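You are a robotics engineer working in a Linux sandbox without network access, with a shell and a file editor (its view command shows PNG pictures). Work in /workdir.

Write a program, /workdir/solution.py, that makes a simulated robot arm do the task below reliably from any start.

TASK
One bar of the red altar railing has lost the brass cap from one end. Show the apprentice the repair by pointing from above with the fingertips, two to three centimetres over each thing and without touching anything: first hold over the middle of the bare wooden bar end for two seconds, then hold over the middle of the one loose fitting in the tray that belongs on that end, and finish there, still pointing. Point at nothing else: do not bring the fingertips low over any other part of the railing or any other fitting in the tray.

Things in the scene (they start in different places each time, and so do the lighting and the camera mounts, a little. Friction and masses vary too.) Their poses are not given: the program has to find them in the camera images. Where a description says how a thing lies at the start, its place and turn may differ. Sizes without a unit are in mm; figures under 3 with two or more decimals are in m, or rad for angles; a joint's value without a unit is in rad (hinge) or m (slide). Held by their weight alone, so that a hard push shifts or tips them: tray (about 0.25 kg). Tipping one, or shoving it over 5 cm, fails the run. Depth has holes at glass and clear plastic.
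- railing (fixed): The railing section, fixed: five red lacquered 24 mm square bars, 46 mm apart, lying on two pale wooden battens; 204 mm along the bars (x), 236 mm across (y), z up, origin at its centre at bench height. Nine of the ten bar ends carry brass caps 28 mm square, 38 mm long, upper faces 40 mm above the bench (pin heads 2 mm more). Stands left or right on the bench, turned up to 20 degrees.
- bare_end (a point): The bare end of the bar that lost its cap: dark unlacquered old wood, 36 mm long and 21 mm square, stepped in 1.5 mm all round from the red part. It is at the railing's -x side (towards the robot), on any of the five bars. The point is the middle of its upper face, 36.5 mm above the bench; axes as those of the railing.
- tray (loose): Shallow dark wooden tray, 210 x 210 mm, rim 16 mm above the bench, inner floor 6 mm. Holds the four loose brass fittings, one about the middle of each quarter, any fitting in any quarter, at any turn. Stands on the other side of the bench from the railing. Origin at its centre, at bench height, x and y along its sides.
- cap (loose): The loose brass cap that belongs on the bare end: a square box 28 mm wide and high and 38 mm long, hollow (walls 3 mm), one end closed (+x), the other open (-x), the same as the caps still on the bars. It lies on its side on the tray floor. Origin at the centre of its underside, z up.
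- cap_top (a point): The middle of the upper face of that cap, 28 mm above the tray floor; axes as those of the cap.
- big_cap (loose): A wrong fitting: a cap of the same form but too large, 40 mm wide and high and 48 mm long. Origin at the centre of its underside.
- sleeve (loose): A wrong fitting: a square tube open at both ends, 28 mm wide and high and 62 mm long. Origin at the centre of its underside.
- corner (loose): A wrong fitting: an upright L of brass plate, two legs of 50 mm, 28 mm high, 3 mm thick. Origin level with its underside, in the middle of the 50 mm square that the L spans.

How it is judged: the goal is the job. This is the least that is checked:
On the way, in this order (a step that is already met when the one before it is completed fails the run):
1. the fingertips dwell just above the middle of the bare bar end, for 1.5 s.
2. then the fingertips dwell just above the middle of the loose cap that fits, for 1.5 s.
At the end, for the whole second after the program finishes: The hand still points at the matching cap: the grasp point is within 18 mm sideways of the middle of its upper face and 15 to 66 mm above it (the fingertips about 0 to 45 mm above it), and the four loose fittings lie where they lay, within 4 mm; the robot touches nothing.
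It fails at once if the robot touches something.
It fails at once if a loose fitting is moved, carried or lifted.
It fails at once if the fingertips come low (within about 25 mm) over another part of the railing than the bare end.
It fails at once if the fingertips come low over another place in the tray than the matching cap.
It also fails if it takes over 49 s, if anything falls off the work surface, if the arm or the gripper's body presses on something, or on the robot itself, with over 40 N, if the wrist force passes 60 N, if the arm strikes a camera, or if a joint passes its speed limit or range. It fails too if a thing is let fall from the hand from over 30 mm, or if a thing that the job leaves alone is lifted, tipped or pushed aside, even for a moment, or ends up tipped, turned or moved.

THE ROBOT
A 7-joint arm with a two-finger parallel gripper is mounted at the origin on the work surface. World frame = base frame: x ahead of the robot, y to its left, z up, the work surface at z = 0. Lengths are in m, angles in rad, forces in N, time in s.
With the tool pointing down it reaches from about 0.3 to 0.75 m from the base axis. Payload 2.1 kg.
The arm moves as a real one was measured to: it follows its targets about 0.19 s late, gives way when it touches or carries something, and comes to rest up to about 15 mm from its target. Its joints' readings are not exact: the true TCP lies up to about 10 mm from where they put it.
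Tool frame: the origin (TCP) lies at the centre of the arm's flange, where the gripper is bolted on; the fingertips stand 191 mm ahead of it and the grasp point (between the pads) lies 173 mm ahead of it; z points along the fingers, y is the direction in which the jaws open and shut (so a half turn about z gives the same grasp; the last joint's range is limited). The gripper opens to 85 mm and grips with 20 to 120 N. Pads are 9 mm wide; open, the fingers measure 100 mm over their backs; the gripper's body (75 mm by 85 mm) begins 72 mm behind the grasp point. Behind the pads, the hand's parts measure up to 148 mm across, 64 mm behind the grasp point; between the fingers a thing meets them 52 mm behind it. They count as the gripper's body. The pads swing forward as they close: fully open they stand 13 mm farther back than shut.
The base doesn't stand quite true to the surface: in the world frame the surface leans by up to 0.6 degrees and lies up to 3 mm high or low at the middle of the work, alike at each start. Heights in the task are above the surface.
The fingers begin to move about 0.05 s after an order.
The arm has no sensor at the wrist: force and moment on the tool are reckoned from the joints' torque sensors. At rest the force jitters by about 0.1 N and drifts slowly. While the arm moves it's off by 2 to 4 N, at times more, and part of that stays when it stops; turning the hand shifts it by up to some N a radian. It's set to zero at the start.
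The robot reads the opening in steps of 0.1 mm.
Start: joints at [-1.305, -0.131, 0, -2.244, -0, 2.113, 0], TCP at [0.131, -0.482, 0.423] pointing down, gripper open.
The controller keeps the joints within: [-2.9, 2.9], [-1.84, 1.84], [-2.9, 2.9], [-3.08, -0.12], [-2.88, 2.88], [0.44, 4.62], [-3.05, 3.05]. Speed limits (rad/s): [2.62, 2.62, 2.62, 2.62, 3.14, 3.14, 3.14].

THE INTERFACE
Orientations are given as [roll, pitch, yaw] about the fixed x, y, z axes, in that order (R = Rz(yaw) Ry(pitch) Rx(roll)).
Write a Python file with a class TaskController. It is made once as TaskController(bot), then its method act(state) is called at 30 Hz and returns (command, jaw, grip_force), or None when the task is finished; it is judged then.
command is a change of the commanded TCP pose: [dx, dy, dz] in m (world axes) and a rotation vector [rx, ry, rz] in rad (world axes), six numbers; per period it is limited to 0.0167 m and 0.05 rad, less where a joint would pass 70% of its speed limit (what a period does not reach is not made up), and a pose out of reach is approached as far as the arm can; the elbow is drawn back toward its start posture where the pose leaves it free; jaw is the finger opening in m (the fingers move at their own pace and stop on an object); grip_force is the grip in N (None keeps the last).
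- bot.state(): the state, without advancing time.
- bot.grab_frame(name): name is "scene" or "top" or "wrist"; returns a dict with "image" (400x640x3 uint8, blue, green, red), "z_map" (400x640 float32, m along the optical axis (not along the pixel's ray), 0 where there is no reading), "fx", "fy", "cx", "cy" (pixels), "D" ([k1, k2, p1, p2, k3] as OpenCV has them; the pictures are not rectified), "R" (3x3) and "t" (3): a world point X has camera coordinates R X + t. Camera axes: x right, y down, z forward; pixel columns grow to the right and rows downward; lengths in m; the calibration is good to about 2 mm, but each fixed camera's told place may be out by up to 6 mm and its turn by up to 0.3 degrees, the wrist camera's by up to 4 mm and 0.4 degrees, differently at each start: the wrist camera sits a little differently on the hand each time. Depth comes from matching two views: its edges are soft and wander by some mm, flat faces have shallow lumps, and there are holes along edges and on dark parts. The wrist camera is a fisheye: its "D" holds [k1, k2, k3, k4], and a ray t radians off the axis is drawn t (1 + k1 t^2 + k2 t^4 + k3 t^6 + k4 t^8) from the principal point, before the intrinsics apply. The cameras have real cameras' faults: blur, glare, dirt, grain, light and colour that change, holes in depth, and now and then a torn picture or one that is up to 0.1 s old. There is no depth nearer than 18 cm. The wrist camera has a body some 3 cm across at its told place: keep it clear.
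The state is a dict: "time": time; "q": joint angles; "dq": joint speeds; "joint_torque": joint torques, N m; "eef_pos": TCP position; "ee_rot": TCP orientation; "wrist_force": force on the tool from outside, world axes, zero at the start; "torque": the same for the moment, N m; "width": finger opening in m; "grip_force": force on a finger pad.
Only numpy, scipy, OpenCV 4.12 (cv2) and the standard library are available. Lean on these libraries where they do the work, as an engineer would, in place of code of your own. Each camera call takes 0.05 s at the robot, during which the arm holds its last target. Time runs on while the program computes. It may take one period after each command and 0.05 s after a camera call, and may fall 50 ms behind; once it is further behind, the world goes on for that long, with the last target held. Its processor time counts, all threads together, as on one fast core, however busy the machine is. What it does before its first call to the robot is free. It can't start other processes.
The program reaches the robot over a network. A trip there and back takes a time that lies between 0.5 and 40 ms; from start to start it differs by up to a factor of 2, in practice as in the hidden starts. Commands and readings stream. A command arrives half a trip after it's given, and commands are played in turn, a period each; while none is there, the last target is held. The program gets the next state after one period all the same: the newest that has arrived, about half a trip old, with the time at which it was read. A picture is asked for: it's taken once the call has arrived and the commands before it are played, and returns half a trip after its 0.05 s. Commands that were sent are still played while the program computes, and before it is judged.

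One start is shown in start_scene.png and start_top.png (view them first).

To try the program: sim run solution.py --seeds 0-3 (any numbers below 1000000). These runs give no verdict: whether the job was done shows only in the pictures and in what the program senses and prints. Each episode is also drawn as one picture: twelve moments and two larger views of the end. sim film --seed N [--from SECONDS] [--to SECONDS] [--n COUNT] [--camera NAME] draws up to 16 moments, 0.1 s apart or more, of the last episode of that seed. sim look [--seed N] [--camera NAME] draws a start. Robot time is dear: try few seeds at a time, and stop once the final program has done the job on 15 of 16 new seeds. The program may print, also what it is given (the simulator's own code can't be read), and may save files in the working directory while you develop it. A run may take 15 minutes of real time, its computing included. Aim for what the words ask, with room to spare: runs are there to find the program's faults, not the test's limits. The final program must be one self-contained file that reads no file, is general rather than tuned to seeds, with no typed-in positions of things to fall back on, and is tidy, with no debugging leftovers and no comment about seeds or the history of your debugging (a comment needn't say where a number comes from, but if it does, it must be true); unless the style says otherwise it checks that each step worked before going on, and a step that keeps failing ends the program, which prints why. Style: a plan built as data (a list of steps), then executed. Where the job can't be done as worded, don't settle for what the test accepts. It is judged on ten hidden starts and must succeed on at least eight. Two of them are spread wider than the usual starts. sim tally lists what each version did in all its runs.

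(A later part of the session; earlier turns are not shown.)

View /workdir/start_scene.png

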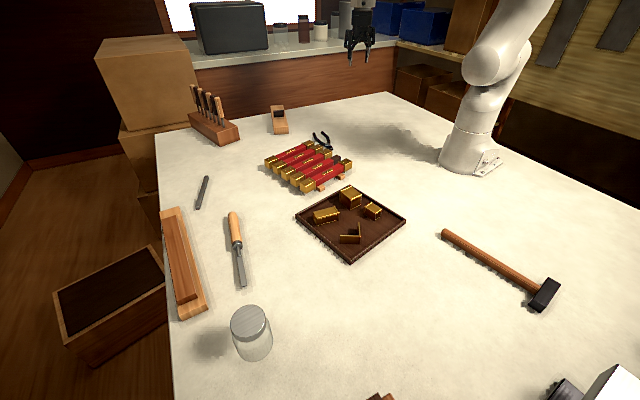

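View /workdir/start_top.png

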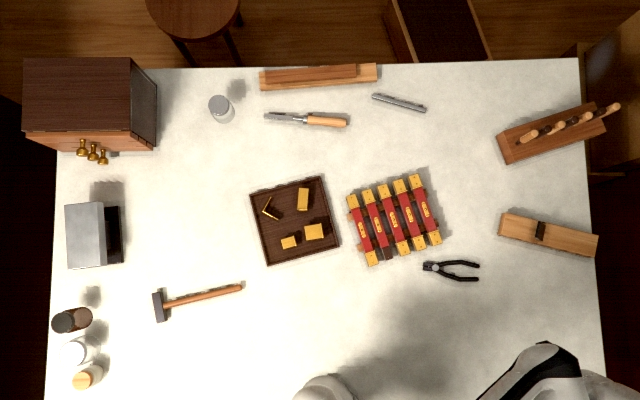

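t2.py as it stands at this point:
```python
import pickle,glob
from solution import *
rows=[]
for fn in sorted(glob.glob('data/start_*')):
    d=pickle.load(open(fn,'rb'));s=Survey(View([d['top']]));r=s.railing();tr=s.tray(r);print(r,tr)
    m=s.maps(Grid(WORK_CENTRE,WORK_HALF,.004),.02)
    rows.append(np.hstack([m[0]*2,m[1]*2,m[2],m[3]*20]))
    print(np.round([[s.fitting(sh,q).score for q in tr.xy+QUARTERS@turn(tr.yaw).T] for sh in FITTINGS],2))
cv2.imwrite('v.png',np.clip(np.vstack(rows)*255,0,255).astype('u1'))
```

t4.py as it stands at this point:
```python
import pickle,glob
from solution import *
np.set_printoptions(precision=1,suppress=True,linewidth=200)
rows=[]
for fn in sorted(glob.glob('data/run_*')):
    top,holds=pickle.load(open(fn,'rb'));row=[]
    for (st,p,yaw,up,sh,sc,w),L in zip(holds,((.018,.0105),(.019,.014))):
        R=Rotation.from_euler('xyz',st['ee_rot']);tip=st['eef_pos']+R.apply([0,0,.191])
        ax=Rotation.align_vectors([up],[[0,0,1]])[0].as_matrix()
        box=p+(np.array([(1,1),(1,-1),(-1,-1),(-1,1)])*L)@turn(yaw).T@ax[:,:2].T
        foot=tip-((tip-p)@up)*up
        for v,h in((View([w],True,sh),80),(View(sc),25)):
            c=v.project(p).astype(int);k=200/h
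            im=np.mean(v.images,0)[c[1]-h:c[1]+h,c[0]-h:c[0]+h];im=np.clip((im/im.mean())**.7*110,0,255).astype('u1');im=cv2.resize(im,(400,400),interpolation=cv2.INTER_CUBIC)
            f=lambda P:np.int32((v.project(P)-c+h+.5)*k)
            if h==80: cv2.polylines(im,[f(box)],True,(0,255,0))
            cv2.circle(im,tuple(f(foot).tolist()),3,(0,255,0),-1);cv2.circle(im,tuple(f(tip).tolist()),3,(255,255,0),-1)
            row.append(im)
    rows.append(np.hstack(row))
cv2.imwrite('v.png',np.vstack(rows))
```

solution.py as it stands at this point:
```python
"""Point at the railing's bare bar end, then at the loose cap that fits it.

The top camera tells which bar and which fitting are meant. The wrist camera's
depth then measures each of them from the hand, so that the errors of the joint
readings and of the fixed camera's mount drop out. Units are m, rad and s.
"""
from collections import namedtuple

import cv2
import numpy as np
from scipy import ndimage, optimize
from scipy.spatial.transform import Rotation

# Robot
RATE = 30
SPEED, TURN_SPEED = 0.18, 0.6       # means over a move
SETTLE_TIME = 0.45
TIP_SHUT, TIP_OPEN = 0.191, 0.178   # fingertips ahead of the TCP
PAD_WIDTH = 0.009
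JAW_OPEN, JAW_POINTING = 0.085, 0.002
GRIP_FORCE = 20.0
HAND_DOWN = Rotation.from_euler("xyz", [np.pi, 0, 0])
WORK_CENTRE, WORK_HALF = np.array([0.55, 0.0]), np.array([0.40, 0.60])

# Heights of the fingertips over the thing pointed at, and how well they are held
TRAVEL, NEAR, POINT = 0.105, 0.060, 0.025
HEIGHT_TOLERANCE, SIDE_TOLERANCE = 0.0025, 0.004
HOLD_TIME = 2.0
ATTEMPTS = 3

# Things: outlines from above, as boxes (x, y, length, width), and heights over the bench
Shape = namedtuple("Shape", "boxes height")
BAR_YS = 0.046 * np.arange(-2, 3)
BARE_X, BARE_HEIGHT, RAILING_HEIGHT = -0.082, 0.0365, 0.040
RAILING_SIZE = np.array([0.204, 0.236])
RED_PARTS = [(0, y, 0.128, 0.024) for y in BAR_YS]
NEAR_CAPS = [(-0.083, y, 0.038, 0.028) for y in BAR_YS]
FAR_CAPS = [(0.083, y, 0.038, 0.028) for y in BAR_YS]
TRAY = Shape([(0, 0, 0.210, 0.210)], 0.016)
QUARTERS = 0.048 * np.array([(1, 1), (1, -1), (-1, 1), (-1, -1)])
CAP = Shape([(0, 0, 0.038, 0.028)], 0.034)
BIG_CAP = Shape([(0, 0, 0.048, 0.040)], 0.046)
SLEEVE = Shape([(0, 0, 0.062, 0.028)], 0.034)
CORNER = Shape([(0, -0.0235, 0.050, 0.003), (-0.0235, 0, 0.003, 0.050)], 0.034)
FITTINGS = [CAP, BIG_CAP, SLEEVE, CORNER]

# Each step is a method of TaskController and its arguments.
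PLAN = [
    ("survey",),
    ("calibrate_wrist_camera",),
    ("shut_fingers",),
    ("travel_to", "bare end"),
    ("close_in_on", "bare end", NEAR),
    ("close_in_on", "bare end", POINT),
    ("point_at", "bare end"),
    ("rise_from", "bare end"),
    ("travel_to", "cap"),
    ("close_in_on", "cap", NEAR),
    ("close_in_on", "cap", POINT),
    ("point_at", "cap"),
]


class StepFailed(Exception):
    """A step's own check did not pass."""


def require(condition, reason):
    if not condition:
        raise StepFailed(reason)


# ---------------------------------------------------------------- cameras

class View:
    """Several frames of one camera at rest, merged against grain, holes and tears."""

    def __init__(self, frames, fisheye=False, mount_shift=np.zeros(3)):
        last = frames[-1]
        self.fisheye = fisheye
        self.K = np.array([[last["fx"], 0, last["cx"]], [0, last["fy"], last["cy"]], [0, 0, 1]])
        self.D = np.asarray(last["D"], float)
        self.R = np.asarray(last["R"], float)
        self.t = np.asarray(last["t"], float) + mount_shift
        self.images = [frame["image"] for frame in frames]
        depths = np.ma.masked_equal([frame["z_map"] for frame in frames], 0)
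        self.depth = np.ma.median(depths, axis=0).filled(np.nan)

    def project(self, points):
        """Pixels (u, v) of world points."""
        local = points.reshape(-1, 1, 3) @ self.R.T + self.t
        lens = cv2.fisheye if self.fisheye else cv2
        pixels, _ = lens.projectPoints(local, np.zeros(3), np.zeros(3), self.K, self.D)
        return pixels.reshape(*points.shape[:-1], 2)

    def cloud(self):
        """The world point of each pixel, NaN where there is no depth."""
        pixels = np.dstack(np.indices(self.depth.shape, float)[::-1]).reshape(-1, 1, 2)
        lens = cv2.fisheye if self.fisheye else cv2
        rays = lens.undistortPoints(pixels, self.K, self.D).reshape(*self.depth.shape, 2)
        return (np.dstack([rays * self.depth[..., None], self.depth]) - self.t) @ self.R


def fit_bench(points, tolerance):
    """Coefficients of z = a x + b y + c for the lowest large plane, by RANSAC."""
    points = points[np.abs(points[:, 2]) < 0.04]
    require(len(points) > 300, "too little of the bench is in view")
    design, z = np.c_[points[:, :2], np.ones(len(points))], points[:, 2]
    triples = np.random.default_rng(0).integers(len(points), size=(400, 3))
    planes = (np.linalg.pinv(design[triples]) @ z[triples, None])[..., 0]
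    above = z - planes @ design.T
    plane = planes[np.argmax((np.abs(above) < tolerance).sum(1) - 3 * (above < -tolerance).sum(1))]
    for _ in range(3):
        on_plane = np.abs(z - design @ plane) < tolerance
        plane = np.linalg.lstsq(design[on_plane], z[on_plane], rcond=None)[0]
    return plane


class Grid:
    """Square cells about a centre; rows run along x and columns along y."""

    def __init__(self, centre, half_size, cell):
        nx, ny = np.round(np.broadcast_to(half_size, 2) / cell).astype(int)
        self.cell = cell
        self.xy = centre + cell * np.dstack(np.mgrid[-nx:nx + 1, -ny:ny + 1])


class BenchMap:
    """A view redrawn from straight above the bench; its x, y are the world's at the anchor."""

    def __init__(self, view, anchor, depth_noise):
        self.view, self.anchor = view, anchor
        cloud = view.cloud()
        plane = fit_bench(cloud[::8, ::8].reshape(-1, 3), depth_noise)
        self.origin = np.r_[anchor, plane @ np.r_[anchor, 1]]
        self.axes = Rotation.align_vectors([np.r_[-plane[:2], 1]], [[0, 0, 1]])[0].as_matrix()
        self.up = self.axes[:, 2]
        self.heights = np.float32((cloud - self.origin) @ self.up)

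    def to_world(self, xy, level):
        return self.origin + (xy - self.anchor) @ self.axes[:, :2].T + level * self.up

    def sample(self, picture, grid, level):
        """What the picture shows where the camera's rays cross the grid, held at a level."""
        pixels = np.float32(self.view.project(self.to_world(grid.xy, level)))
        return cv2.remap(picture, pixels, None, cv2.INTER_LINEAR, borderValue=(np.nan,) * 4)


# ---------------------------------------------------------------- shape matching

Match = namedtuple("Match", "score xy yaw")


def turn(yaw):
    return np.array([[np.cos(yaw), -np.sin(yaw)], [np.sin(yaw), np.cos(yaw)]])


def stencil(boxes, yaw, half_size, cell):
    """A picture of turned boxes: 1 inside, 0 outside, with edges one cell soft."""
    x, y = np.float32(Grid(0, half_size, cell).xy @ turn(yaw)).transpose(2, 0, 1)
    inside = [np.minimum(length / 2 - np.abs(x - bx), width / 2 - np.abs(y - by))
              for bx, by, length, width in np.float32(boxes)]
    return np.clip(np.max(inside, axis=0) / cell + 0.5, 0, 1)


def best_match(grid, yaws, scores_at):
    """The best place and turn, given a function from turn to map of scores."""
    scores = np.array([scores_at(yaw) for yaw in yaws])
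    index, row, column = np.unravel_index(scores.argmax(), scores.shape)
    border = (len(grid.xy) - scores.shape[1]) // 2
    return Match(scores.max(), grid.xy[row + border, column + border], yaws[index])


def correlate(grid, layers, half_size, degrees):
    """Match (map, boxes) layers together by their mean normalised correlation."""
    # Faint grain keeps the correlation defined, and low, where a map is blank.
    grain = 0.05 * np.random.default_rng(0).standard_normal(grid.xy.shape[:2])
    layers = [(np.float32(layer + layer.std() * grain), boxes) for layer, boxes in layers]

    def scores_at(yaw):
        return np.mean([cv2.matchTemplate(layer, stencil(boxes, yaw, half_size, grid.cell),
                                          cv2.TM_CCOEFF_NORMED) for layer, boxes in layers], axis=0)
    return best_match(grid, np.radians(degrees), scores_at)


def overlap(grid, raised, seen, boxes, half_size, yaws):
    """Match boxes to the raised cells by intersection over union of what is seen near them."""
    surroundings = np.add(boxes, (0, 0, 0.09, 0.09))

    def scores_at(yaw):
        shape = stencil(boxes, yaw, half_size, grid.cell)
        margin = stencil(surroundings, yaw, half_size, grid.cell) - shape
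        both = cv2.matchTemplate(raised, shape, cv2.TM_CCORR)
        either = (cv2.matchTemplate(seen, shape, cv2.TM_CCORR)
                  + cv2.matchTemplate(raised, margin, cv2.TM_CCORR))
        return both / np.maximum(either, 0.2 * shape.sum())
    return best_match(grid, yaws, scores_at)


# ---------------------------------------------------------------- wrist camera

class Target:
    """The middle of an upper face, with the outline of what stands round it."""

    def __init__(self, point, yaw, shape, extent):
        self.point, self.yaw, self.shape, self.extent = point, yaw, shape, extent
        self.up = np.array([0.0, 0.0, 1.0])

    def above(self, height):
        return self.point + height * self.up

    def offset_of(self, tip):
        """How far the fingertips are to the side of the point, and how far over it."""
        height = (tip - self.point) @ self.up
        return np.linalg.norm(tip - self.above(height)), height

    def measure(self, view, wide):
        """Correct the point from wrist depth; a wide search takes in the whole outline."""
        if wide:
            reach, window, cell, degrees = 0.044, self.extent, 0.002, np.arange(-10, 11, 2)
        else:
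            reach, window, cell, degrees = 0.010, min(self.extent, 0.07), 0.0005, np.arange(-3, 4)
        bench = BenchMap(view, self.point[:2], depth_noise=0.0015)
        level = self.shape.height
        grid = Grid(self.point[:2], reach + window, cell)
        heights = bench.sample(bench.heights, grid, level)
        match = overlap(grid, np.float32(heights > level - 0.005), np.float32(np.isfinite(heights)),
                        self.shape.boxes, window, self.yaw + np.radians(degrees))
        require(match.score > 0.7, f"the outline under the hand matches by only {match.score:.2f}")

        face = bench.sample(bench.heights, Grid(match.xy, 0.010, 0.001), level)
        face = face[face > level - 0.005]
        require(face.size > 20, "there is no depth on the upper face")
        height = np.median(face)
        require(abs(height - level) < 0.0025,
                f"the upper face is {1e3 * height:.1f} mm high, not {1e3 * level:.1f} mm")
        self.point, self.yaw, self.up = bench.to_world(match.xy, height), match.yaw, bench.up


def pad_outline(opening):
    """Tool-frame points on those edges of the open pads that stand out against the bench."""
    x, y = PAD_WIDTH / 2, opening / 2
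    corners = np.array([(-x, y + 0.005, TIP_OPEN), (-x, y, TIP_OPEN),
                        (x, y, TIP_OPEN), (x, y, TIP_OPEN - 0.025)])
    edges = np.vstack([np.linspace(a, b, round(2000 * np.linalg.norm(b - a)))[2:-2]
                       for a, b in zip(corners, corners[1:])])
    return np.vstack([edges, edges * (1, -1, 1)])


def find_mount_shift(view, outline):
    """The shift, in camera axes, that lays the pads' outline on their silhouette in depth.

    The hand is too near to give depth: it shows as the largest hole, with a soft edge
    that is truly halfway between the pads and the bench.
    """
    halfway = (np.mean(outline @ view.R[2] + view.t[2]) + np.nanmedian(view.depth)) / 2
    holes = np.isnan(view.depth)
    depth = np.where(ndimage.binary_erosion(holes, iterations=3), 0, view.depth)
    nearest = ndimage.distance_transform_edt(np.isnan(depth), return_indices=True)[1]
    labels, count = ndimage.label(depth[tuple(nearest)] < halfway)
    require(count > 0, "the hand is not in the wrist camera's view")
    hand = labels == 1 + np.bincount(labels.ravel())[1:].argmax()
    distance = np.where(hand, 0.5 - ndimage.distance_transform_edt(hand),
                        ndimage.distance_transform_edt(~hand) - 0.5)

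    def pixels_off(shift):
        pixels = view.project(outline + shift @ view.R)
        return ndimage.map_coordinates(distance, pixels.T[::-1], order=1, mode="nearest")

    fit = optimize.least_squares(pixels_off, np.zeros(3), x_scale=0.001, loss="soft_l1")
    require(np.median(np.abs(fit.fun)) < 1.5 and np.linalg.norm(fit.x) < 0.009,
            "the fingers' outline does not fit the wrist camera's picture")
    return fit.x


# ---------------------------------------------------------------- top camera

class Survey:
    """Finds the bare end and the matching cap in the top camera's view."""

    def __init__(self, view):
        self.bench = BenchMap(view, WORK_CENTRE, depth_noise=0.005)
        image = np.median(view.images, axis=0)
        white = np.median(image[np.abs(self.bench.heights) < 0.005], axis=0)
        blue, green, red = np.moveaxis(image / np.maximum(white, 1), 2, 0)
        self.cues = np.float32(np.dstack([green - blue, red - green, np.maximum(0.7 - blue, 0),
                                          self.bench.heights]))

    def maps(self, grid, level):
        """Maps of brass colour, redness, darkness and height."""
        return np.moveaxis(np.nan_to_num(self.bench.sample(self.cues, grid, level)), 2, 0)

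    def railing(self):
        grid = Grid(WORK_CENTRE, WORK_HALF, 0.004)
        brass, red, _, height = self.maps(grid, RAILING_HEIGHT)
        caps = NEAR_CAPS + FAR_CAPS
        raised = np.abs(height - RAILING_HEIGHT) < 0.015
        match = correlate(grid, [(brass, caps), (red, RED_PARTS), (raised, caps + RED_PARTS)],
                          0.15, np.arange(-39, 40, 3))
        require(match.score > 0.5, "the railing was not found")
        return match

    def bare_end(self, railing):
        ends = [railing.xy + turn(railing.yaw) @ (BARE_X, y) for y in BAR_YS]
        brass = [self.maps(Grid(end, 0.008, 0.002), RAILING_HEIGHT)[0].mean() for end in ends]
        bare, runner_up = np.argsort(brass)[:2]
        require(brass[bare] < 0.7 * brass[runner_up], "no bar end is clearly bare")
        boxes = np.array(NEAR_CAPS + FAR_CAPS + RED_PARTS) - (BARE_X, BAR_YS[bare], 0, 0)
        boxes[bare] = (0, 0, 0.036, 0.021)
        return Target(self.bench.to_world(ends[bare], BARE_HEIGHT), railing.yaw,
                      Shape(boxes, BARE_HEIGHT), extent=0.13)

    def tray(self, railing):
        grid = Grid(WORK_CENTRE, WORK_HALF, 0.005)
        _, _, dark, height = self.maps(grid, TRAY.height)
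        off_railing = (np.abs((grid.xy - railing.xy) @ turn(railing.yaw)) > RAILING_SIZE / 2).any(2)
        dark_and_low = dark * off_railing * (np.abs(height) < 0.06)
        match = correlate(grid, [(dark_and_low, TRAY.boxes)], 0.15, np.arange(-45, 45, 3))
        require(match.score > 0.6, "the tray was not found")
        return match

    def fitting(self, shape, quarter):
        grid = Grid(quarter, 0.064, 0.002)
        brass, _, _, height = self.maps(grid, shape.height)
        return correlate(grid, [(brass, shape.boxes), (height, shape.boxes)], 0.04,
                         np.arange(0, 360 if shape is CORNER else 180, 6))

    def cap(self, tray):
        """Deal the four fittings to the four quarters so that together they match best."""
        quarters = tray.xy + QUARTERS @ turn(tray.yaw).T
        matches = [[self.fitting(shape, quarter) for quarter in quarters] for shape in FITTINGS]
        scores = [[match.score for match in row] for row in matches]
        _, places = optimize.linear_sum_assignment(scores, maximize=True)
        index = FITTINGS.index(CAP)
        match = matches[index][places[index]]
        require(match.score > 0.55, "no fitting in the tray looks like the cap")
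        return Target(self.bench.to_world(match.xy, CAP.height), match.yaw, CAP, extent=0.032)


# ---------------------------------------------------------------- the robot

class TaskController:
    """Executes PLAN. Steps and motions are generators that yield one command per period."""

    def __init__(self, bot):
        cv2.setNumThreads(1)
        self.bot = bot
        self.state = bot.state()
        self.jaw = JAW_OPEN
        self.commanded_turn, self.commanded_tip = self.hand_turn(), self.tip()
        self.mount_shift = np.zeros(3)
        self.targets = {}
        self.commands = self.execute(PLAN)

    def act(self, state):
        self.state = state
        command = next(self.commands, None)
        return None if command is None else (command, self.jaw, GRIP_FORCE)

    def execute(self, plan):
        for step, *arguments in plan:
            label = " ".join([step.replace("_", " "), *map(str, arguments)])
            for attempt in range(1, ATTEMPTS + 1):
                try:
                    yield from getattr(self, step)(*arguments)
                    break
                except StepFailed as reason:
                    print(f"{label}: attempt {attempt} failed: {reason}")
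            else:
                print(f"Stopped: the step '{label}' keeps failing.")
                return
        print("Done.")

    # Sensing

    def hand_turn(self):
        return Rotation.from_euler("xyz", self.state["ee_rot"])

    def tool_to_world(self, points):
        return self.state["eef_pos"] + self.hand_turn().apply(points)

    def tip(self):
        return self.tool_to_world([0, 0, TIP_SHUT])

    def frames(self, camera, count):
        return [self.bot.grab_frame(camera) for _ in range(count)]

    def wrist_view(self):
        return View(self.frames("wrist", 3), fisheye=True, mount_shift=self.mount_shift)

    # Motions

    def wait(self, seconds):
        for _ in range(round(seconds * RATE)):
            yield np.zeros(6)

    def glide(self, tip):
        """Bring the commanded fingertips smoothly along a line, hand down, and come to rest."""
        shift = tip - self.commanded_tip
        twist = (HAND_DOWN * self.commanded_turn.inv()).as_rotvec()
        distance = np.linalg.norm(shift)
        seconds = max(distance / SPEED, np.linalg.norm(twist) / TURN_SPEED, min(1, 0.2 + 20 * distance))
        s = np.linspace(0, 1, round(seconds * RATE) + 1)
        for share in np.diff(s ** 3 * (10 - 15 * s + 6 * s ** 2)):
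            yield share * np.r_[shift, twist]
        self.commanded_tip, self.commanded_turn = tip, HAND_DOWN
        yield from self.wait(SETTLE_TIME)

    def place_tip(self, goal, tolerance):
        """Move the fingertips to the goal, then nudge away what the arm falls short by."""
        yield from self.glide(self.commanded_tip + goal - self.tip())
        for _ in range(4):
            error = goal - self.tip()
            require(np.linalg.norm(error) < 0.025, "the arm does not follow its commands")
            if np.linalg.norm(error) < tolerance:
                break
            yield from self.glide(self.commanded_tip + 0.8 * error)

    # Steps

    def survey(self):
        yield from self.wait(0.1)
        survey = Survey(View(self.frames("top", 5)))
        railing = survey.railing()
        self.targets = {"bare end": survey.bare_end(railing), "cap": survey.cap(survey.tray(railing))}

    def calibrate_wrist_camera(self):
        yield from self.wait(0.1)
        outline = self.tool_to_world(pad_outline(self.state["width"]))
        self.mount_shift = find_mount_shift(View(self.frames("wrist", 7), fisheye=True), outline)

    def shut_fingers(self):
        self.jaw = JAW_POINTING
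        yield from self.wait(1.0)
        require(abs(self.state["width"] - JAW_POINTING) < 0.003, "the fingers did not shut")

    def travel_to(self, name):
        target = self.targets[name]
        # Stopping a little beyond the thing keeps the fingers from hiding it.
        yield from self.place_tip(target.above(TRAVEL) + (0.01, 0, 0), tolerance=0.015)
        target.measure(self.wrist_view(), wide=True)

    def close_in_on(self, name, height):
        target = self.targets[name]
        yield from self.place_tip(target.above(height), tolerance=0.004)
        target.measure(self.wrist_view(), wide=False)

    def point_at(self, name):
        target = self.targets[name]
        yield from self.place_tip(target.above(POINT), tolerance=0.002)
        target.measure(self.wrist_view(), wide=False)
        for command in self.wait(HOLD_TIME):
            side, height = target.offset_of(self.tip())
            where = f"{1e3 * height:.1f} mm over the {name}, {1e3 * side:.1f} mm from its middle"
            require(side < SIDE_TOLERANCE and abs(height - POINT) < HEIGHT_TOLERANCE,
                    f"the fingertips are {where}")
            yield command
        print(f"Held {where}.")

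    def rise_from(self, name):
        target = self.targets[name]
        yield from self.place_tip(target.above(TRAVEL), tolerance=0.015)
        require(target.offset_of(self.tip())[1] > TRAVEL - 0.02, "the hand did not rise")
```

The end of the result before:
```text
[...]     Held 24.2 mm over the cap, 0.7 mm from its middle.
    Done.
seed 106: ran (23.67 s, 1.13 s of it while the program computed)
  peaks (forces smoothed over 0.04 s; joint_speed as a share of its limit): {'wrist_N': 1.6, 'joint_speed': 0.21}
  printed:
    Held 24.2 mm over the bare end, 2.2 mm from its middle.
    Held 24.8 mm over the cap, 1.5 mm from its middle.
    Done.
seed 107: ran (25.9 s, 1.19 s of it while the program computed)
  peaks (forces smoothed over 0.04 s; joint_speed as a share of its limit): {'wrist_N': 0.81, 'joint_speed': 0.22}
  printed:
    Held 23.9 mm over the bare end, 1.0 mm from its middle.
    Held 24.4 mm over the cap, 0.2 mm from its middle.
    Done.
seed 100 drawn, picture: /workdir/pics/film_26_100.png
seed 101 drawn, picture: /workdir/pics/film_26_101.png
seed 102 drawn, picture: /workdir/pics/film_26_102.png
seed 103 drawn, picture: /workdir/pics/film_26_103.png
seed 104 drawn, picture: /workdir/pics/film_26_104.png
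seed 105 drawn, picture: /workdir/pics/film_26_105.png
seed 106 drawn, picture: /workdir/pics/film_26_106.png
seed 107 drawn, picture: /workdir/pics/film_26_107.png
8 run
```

```bash
cd /workdir; cat solution.py > dbg.py; cat >> dbg.py <<'E'
import pickle
PLAN=PLAN[:3]+[("travel_to","cap")];ATTEMPTS=1
_f=TaskController.frames
def fr(s,c,n):
    f=_f(s,c,n);pickle.dump((s.state,f,s.mount_shift),open('/workdir/data/f101_%s%d.pkl'%(c,n),'wb'));return f
TaskController.frames=fr
E
sim run dbg.py --seeds 101; cat > t5.py <<'E'
import pickle
from solution import *
top=pickle.load(open('data/f101_top5.pkl','rb'))[1];st,w,sh=pickle.load(open('data/f101_wrist3.pkl','rb'))
s=Survey(View(top));r=s.railing();tr=s.tray(r);c=s.cap(tr);print(tr,c.point,c.yaw)
print(np.round([[s.fitting(x,q).score for q in tr.xy+QUARTERS@turn(tr.yaw).T] for x in FITTINGS],2))
v=View(w,True,sh);b=BenchMap(v,c.point[:2],.0015);g=Grid(c.point[:2],.1,.0005)
h=b.sample(b.heights,g,.034);z=cv2.applyColorMap(np.clip(np.nan_to_num(h)/.05*255,0,255).astype('u1'),cv2.COLORMAP_TURBO);z[np.isnan(h)]=0
k=stencil(CAP.boxes,c.yaw,.1,.0005);z[(k>0)&(k<1)]=255
cv2.imwrite('v.png',np.hstack([w[0]['image'],z[:400],s.bench.sample(top[0]['image'],g,.034)[:400]]))
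try:c.measure(v,True);print(c.point,c.yaw)
except StepFailed as e:print(e)
E
python3 t5.py
```

View /workdir/v.png

```text
seed 101: ran (9.79 s, 0.74 s of it while the program computed)
  peaks (forces smoothed over 0.04 s; joint_speed as a share of its limit): {'wrist_N': 0.39, 'joint_speed': 0.27}
  printed:
    travel to cap: attempt 1 failed: the outline under the hand matches by only 0.66
    Stopped: the step 'travel to cap' keeps failing.
seed 101 drawn, picture: /workdir/pics/film_27_101.png
1 run
Match(score=np.float32(0.97158325), xy=array([0.575, 0.27 ]), yaw=np.float64(-0.10471975511965978)) [0.60362674 0.29309235 0.01969037] 0.4188790204786391
[[0.6  0.74 0.74 0.5 ]
 [0.62 0.77 0.92 0.48]
 [0.62 0.93 0.79 0.52]
 [0.28 0.31 0.28 0.55]]
the outline under the hand matches by only 0.66
```

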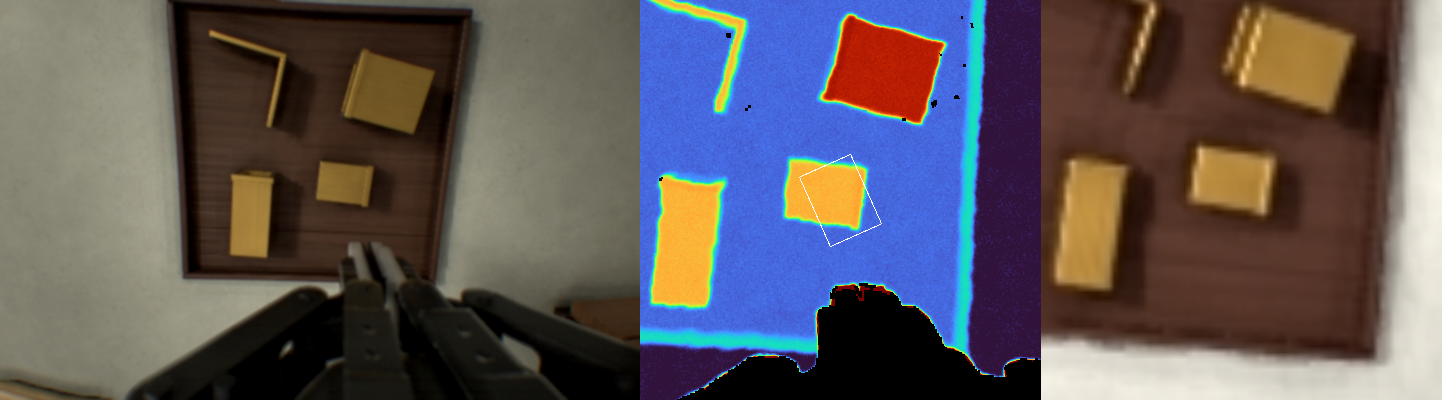

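```bash
cd /workdir; python3 - <<'E'
s=open('solution.py').read()
def r(a,b):
    global s
    assert s.count(a)==1,a
    s=s.replace(a,b)
r('Grid(quarter, 0.064, 0.002)','Grid(quarter, 0.080, 0.002)')
r('''    """The middle of an upper face, with the outline of what stands round it."""

    def __init__(self, point, yaw, shape, extent):
        self.point, self.yaw, self.shape, self.extent = point, yaw, shape, extent
''','''    """The middle of an upper face, known by the outline within `extent` of it.

    `turns` are the departures from `yaw`, in degrees, that a wide search tries.
    """

    def __init__(self, xy, yaw, shape, extent, turns):
        self.point, self.yaw = np.r_[xy, shape.height], yaw
        self.shape, self.extent, self.turns = shape, extent, turns
''')
r('0.002, np.arange(-10, 11, 2)','0.002, self.turns')
r('''Target(self.bench.to_world(ends[bare], BARE_HEIGHT), railing.yaw,
                      Shape(boxes, BARE_HEIGHT), extent=0.13)''','''Target(ends[bare], railing.yaw, Shape(boxes, BARE_HEIGHT),
                      extent=0.13, turns=np.arange(-10, 11, 2))''')
r('Target(self.bench.to_world(match.xy, CAP.height), match.yaw, CAP, extent=0.032)','Target(match.xy, match.yaw, CAP, extent=0.032, turns=np.arange(-90, 90, 3))')
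open('solution.py','w').write(s)
E
python3 t5.py; cat > t6.py <<'E'
import pickle,glob
import solution as S
from solution import *
np.set_printoptions(precision=2,suppress=True,linewidth=200)
tops=[[pickle.load(open(f,'rb'))['top']] for f in glob.glob('data/start_*')]+[pickle.load(open(f,'rb'))[0] for f in glob.glob('data/run_*')]
for top in tops:
    s=Survey(View(top));r=s.railing();tr=s.tray(r);s.bare_end(r)
    M=[[s.fitting(x,q) for q in tr.xy+QUARTERS@turn(tr.yaw).T] for x in FITTINGS];sc=np.array([[m.score for m in r] for r in M])
    a=optimize.linear_sum_assignment(-sc)[1];print(sc[0,a],[(turn(-tr.yaw)@(M[i][a[i]].xy-tr.xy)*1e3).round() for i in range(4)])
# the wrist check has to refuse the wrong fittings
st,w,sh=pickle.load(open('data/f101_wrist3.pkl','rb'));v=View(w,True,sh)
bm=S.best_match
def b(*a):
    m=bm(*a);print('  ',m);return m
S.best_match=b
for n,xy in(('cap',(.597,.286)),('sleeve',(.625,.218)),('big',(.538,.315)),('corner',(.53,.22))):
    try:Target(np.array(xy),0,CAP,.032,np.arange(-90,90,3)).measure(v,True);print(n,'accepted')
    except StepFailed as e:print(n,e)
E
python3 t6.py
```

```text
Match(score=np.float32(0.97158325), xy=array([0.575, 0.27 ]), yaw=np.float64(-0.10471975511965978)) [0.59375442 0.28871968 0.034     ] 1.361356816555577
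[[0.88 0.74 0.74 0.51]
 [0.81 0.77 0.92 0.48]
 [0.75 0.93 0.79 0.52]
 [0.3  0.31 0.28 0.54]]
[0.59876013 0.28529295 0.03869666] 1.4660765716752366
[0.89 0.77 0.7  0.34] [array([53., 51.]), array([ 45., -38.]), array([-44.,  49.]), array([-44., -39.])]
[0.88 0.74 0.72 0.42] [array([-50., -54.]), array([36., 51.]), array([ 36., -43.]), array([-44.,  42.])]
[0.91 0.79 0.75 0.39] [array([-40., -25.]), array([-45.,  54.]), array([45., 54.]), array([ 41., -37.])]
[0.89 0.75 0.7  0.44] [array([-37., -42.]), array([40., 55.]), array([ 46., -36.]), array([-44.,  47.])]
[0.91 0.78 0.75 0.46] [array([-48., -50.]), array([ 39., -46.]), array([-42.,  41.]), array([46., 50.])]
[0.91 0.78 0.73 0.41] [array([-46.,  57.]), array([ 45., -45.]), array([-51., -36.]), array([37., 49.])]
[0.89 0.72 0.68 0.6 ] [array([-52.,  41.]), array([-54., -49.]), array([43., 51.]), array([ 47., -42.])]
[0.91 0.76 0.73 0.43] [array([-40.,  50.]), array([ 39., -54.]), array([40., 38.]), array([-51., -45.])]
[0.9  0.74 0.73 0.47] [array([ 41., -50.]), array([-52., -39.]), array([51., 45.]), array([-48.,  48.])]
[0.89 0.75 0.7  0.37] [array([ 50., -50.]), array([-46.,  46.]), array([41., 38.]), array([-50., -50.])]
   Match(score=np.float32(0.8877285), xy=array([0.6 , 0.29]), yaw=np.float64(1.4660765716752369))
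cap accepted
   Match(score=np.float32(0.6867045), xy=array([0.64, 0.21]), yaw=np.float64(-0.15707963267948966))
sleeve the outline under the hand matches by only 0.69
   Match(score=np.float32(0.5150142), xy=array([0.54, 0.33]), yaw=np.float64(-0.2617993877991494))
big the outline under the hand matches by only 0.52
   Match(score=np.float32(0.15510944), xy=array([0.53, 0.23]), yaw=np.float64(-0.2617993877991494))
corner the outline under the hand matches by only 0.16
```

```bash
cd /workdir; sim run solution.py --seeds 101 | grep -v drawn; sim run solution.py --seeds 200-207 | grep -vE "drawn|printed"
```

```text
seed 101: ran (25.17 s, 1.12 s of it while the program computed)
  peaks (forces smoothed over 0.04 s; joint_speed as a share of its limit): {'wrist_N': 0.83, 'joint_speed': 0.18}
  printed:
    Held 24.2 mm over the bare end, 0.4 mm from its middle.
    Held 24.5 mm over the cap, 0.2 mm from its middle.
    Done.
1 run
seed 200: ran (33.05 s, 1.32 s of it while the program computed)
  peaks (forces smoothed over 0.04 s; joint_speed as a share of its limit): {'wrist_N': 0.82, 'joint_speed': 0.27}
    Held 25.1 mm over the bare end, 2.4 mm from its middle.
    Held 24.6 mm over the cap, 0.4 mm from its middle.
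    Done.
seed 201: ran (27.65 s, 1.31 s of it while the program computed)
  peaks (forces smoothed over 0.04 s; joint_speed as a share of its limit): {'wrist_N': 0.88, 'joint_speed': 0.27}
    Held 25.5 mm over the bare end, 1.9 mm from its middle.
    Held 23.5 mm over the cap, 1.3 mm from its middle.
    Done.
seed 202: ran (27.72 s, 1.36 s of it while the program computed)
  peaks (forces smoothed over 0.04 s; joint_speed as a share of its limit): {'wrist_N': 0.83, 'joint_speed': 0.24}
    Held 24.1 mm over the bare end, 0.2 mm from its middle.
    Held 25.0 mm over the cap, 1.3 mm from its middle.
    Done.
seed 203: ran (28.71 s, 1.32 s of it while the program computed)
  peaks (forces smoothed over 0.04 s; joint_speed as a share of its limit): {'wrist_N': 1.4, 'joint_speed': 0.25}
    Held 25.3 mm over the bare end, 1.0 mm from its middle.
    Held 23.9 mm over the cap, 2.0 mm from its middle.
    Done.
seed 204: ran (27.7 s, 1.21 s of it while the program computed)
  peaks (forces smoothed over 0.04 s; joint_speed as a share of its limit): {'wrist_N': 0.81, 'joint_speed': 0.29}
    Held 24.1 mm over the bare end, 1.1 mm from its middle.
    Held 24.5 mm over the cap, 0.1 mm from its middle.
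    Done.
seed 205: ran (27.2 s, 1.31 s of it while the program computed)
  peaks (forces smoothed over 0.04 s; joint_speed as a share of its limit): {'wrist_N': 0.8, 'joint_speed': 0.25}
    Held 24.0 mm over the bare end, 0.3 mm from its middle.
    Held 24.1 mm over the cap, 2.8 mm from its middle.
    Done.
seed 206: ran (25.61 s, 1.32 s of it while the program computed)
  peaks (forces smoothed over 0.04 s; joint_speed as a share of its limit): {'wrist_N': 1.32, 'joint_speed': 0.21}
    Held 24.3 mm over the bare end, 0.4 mm from its middle.
    Held 23.3 mm over the cap, 1.2 mm from its middle.
    Done.
seed 207: ran (28.75 s, 1.29 s of it while the program computed)
  peaks (forces smoothed over 0.04 s; joint_speed as a share of its limit): {'wrist_N': 0.91, 'joint_speed': 0.24}
    Held 24.1 mm over the bare end, 0.7 mm from its middle.
    Held 23.8 mm over the cap, 1.1 mm from its middle.
    Done.
8 run
```

```bash
cd /workdir; sim run solution.py --seeds 208-215 | grep -vE "drawn|printed"; python3 - <<'E'
import cv2,glob,numpy as np
I=[cv2.imread(glob.glob(f'pics/film_*_{s}.png')[0]) for s in range(200,216)]
T=[cv2.resize(i[675:,:600],(440,330)) for i in I]
cv2.imwrite('v.png',np.vstack([np.hstack(T[k:k+4]) for k in range(0,16,4)]))
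E
```

View /workdir/v.png

```text
seed 208: ran (27.12 s, 1.28 s of it while the program computed)
  peaks (forces smoothed over 0.04 s; joint_speed as a share of its limit): {'wrist_N': 0.76, 'joint_speed': 0.27}
    Held 24.5 mm over the bare end, 2.6 mm from its middle.
    Held 24.2 mm over the cap, 1.0 mm from its middle.
    Done.
seed 209: ran (26.55 s, 1.27 s of it while the program computed)
  peaks (forces smoothed over 0.04 s; joint_speed as a share of its limit): {'wrist_N': 0.79, 'joint_speed': 0.2}
    Held 25.0 mm over the bare end, 2.3 mm from its middle.
    Held 24.4 mm over the cap, 0.9 mm from its middle.
    Done.
seed 210: ran (25.57 s, 1.23 s of it while the program computed)
  peaks (forces smoothed over 0.04 s; joint_speed as a share of its limit): {'wrist_N': 0.85, 'joint_speed': 0.2}
    Held 25.3 mm over the bare end, 1.7 mm from its middle.
    Held 24.4 mm over the cap, 0.6 mm from its middle.
    Done.
seed 211: ran (29.27 s, 1.22 s of it while the program computed)
  peaks (forces smoothed over 0.04 s; joint_speed as a share of its limit): {'wrist_N': 0.89, 'joint_speed': 0.28}
    Held 23.4 mm over the bare end, 2.0 mm from its middle.
    Held 24.0 mm over the cap, 1.2 mm from its middle.
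    Done.
seed 212: ran (25.27 s, 1.28 s of it while the program computed)
  peaks (forces smoothed over 0.04 s; joint_speed as a share of its limit): {'wrist_N': 0.79, 'joint_speed': 0.22}
    Held 26.0 mm over the bare end, 1.0 mm from its middle.
    Held 24.2 mm over the cap, 1.0 mm from its middle.
    Done.
seed 213: ran (27.67 s, 1.29 s of it while the program computed)
  peaks (forces smoothed over 0.04 s; joint_speed as a share of its limit): {'wrist_N': 0.78, 'joint_speed': 0.2}
    Held 24.5 mm over the bare end, 1.2 mm from its middle.
    Held 24.0 mm over the cap, 0.7 mm from its middle.
    Done.
seed 214: ran (28.07 s, 1.22 s of it while the program computed)
  peaks (forces smoothed over 0.04 s; joint_speed as a share of its limit): {'wrist_N': 1.04, 'joint_speed': 0.24}
    Held 24.0 mm over the bare end, 0.9 mm from its middle.
    Held 23.7 mm over the cap, 1.8 mm from its middle.
    Done.
seed 215: ran (28.1 s, 1.29 s of it while the program computed)
  peaks (forces smoothed over 0.04 s; joint_speed as a share of its limit): {'wrist_N': 0.8, 'joint_speed': 0.28}
    Held 23.8 mm over the bare end, 2.9 mm from its middle.
    Held 23.9 mm over the cap, 0.9 mm from its middle.
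    Done.
8 run
```

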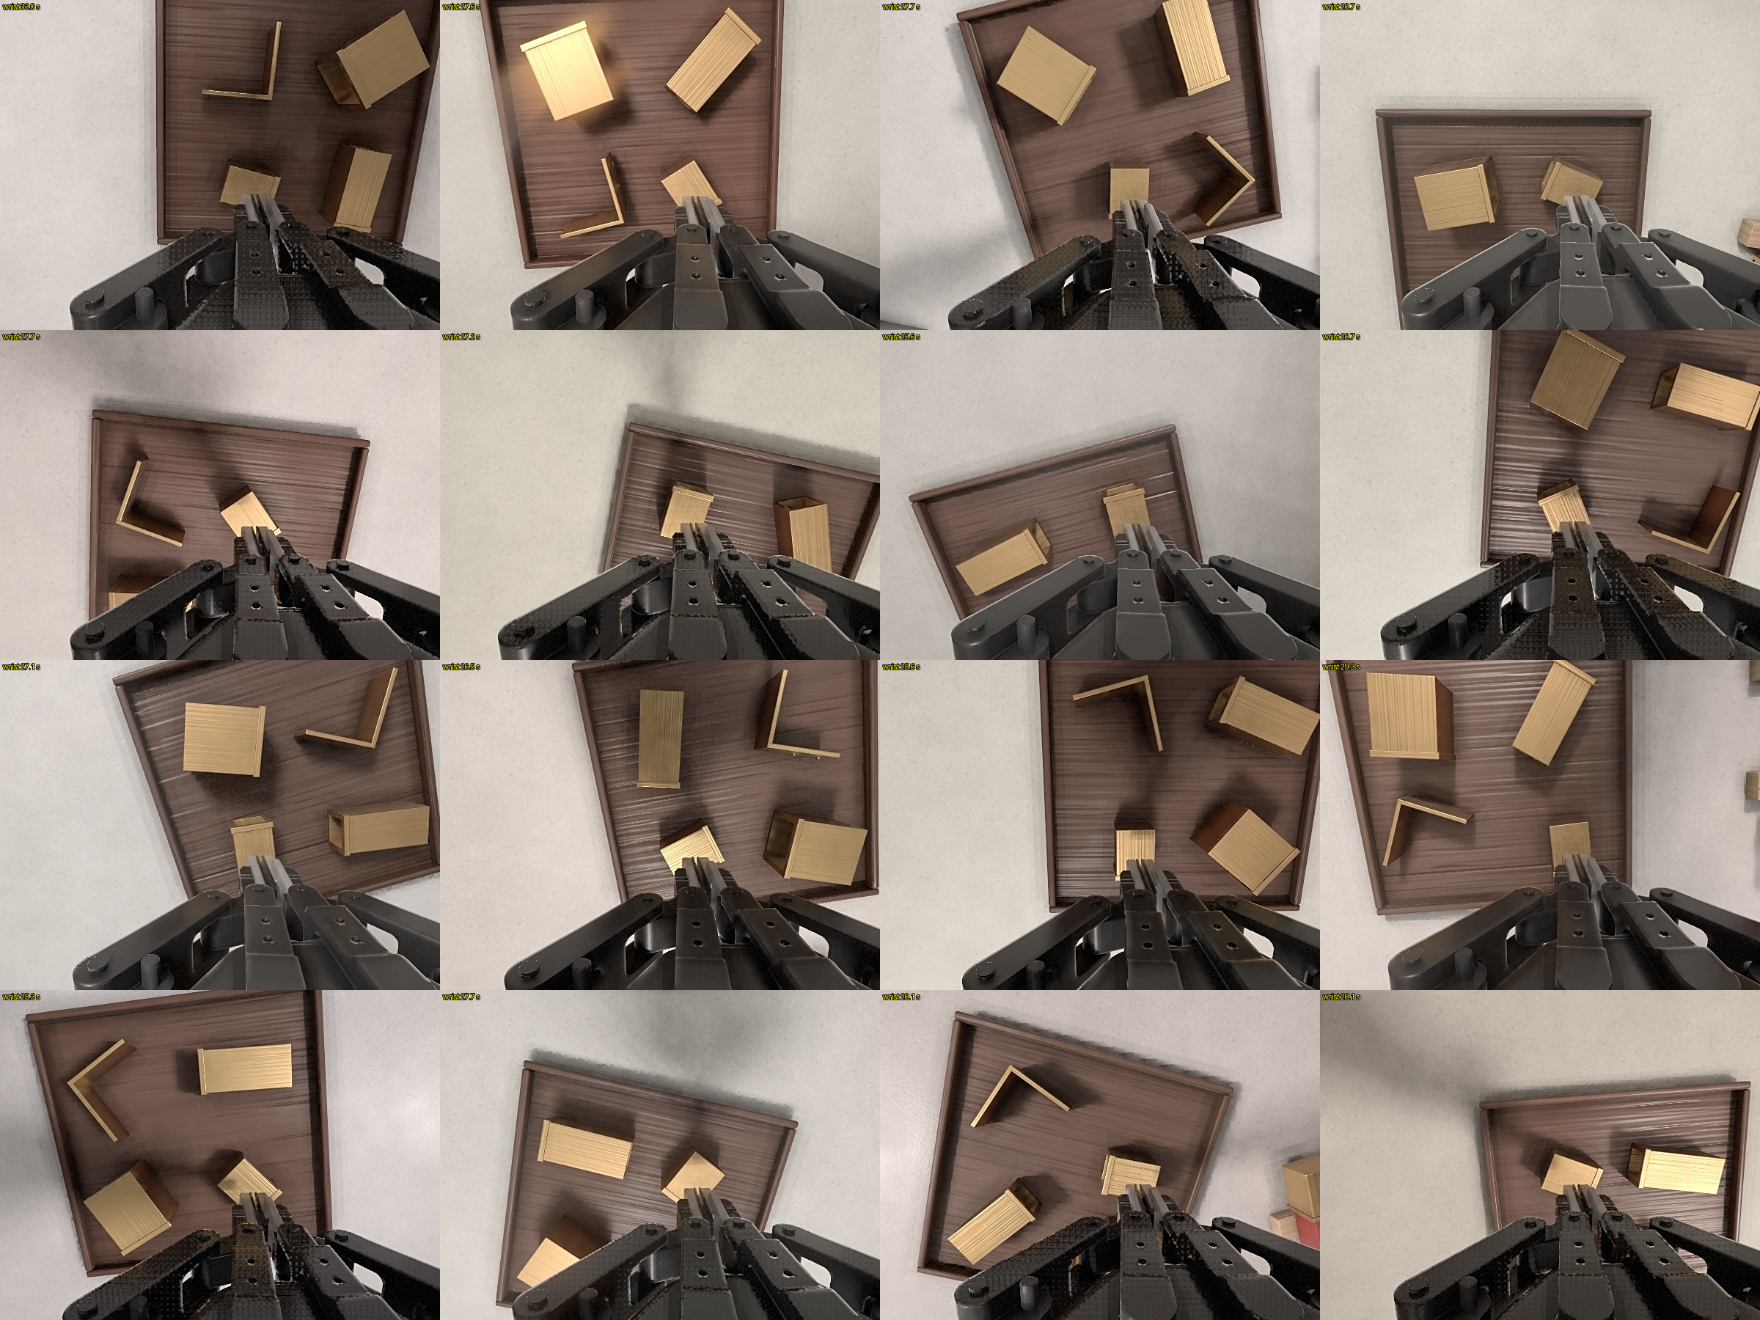

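```bash
cd /workdir; for s in $(seq 200 215); do sim film --seed $s --from 11.5 --to 11.6 --n 1 --camera wrist; done | grep -o '/workdir/.*png' > list.txt; python3 - <<'E'
import cv2,numpy as np
T=[cv2.resize(cv2.imread(f.strip()),(440,330)) for f in open('list.txt')]
cv2.imwrite('v.png',np.vstack([np.hstack(T[k:k+4]) for k in range(0,16,4)]))
E
sim tally; grep -nE "pickle|open\(|seed|debug" solution.py; sed -n 40,62p solution.py
```

View /workdir/v.png

```text
version 1, cap0.py: 6 runs, on seeds 0-5; peak wrist force 0 N, highest fall 0 mm, largest shift of a thing to be left alone 0 mm
version 2, cap1.py: 3 runs, on seeds 1-3; peak wrist force 1 N, highest fall 0 mm, largest shift of a thing to be left alone 0 mm
version 3, dbg.py: 4 runs, on seeds 4-7; peak wrist force 1 N, highest fall 0 mm, largest shift of a thing to be left alone 0 mm
version 4, dbg.py: 4 runs, on seeds 8-11; peak wrist force 1 N, highest fall 0 mm, largest shift of a thing to be left alone 0 mm
version 5, dbg.py: 1 runs, on seeds 2; peak wrist force 1 N, highest fall 0 mm, largest shift of a thing to be left alone 0 mm
version 6, solution.py: 8 runs, on seeds 100-107; peak wrist force 2 N, highest fall 0 mm, largest shift of a thing to be left alone 0 mm
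version 7, dbg.py: 1 runs, on seeds 101; peak wrist force 0 N, highest fall 0 mm, largest shift of a thing to be left alone 0 mm
version 8, solution.py as it stands: 17 runs, on seeds 101,200-215; peak wrist force 1 N, highest fall 0 mm, largest shift of a thing to be left alone 0 mm
QUARTERS = 0.048 * np.array([(1, 1), (1, -1), (-1, 1), (-1, -1)])
CAP = Shape([(0, 0, 0.038, 0.028)], 0.034)
BIG_CAP = Shape([(0, 0, 0.048, 0.040)], 0.046)
SLEEVE = Shape([(0, 0, 0.062, 0.028)], 0.034)
CORNER = Shape([(0, -0.0235, 0.050, 0.003), (-0.0235, 0, 0.003, 0.050)], 0.034)
FITTINGS = [CAP, BIG_CAP, SLEEVE, CORNER]

# Each step is a method of TaskController and its arguments.
PLAN = [
    ("survey",),
    ("calibrate_wrist_camera",),
    ("shut_fingers",),
    ("travel_to", "bare end"),
    ("close_in_on", "bare end", NEAR),
    ("close_in_on", "bare end", POINT),
    ("point_at", "bare end"),
    ("rise_from", "bare end"),
    ("travel_to", "cap"),
    ("close_in_on", "cap", NEAR),
    ("close_in_on", "cap", POINT),
    ("point_at", "cap"),
]
```

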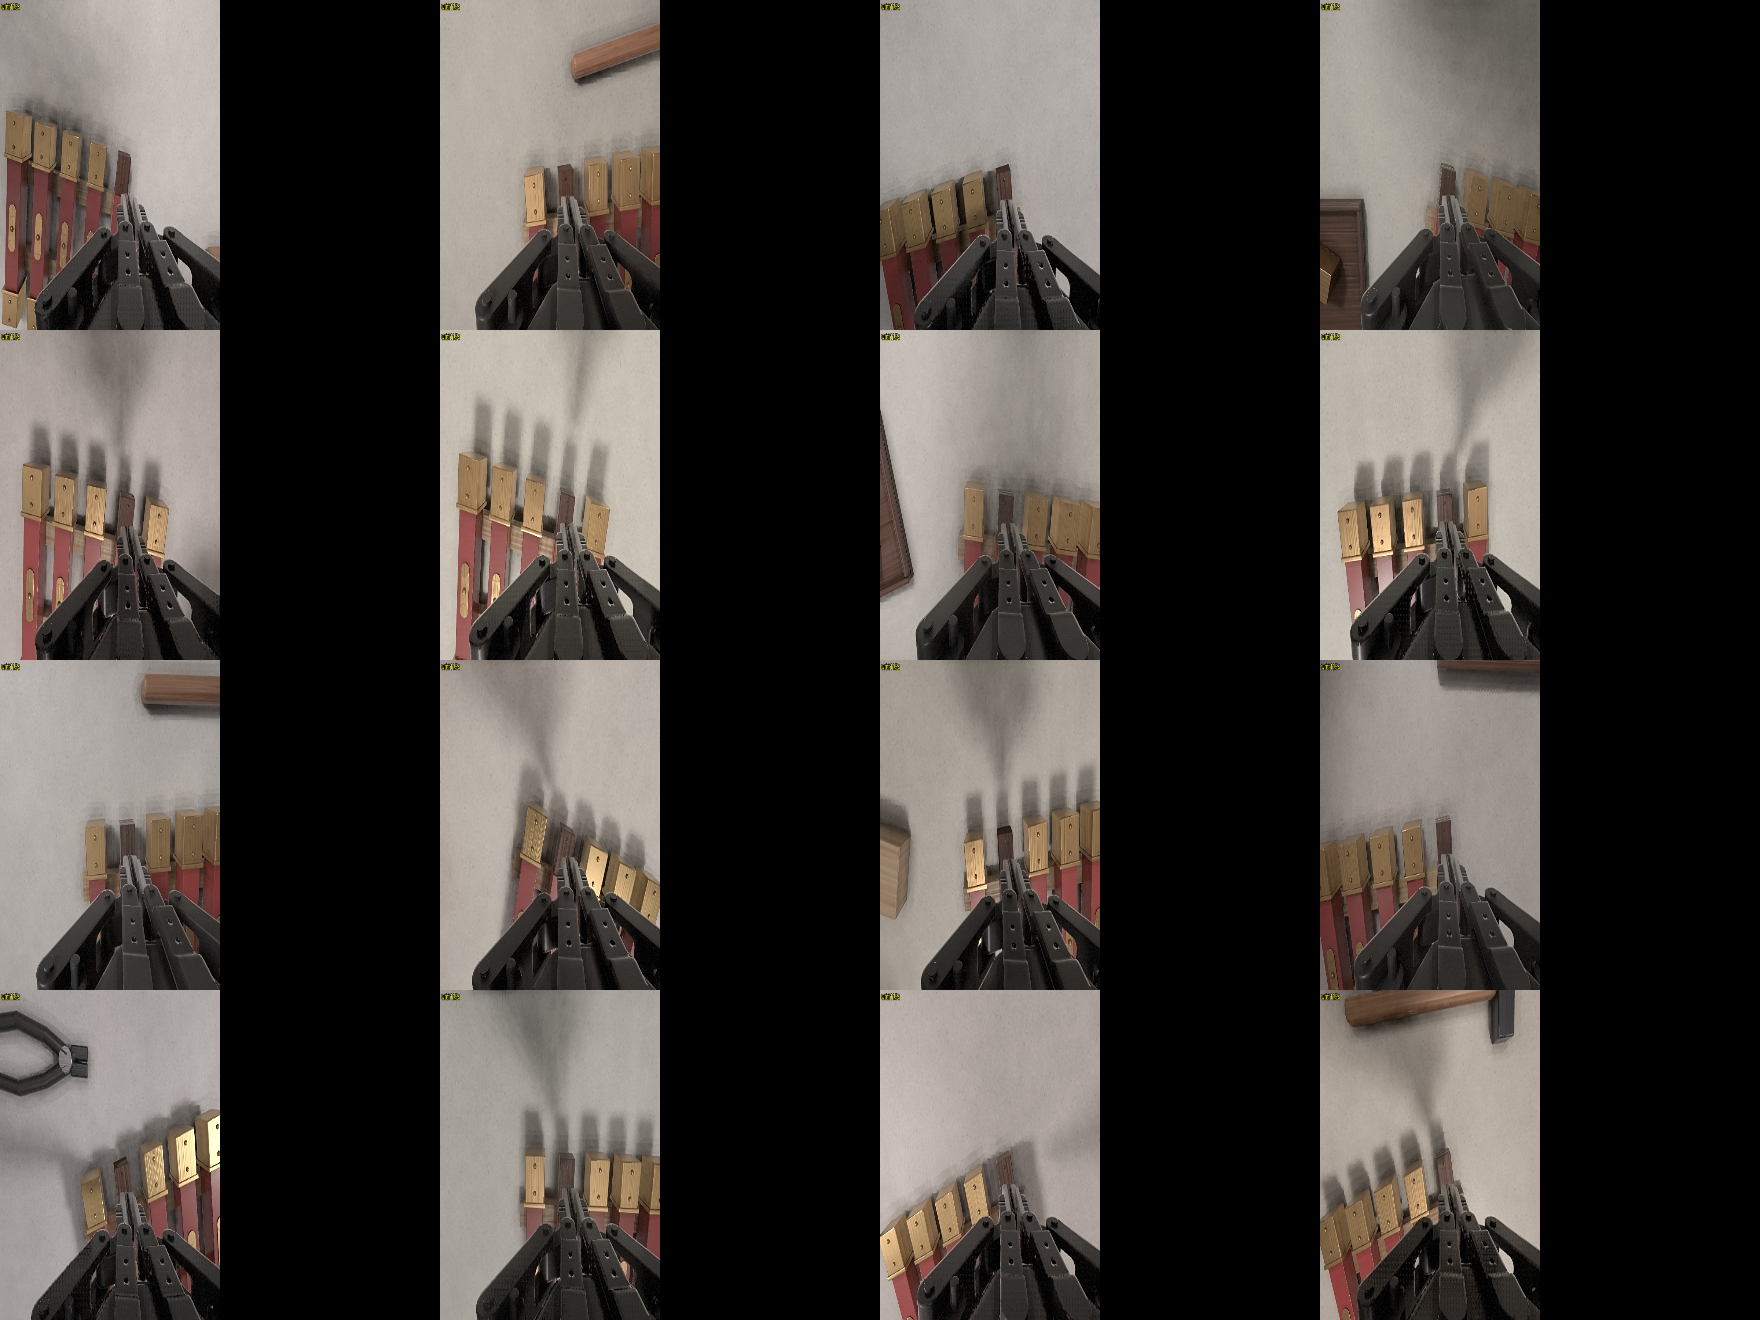

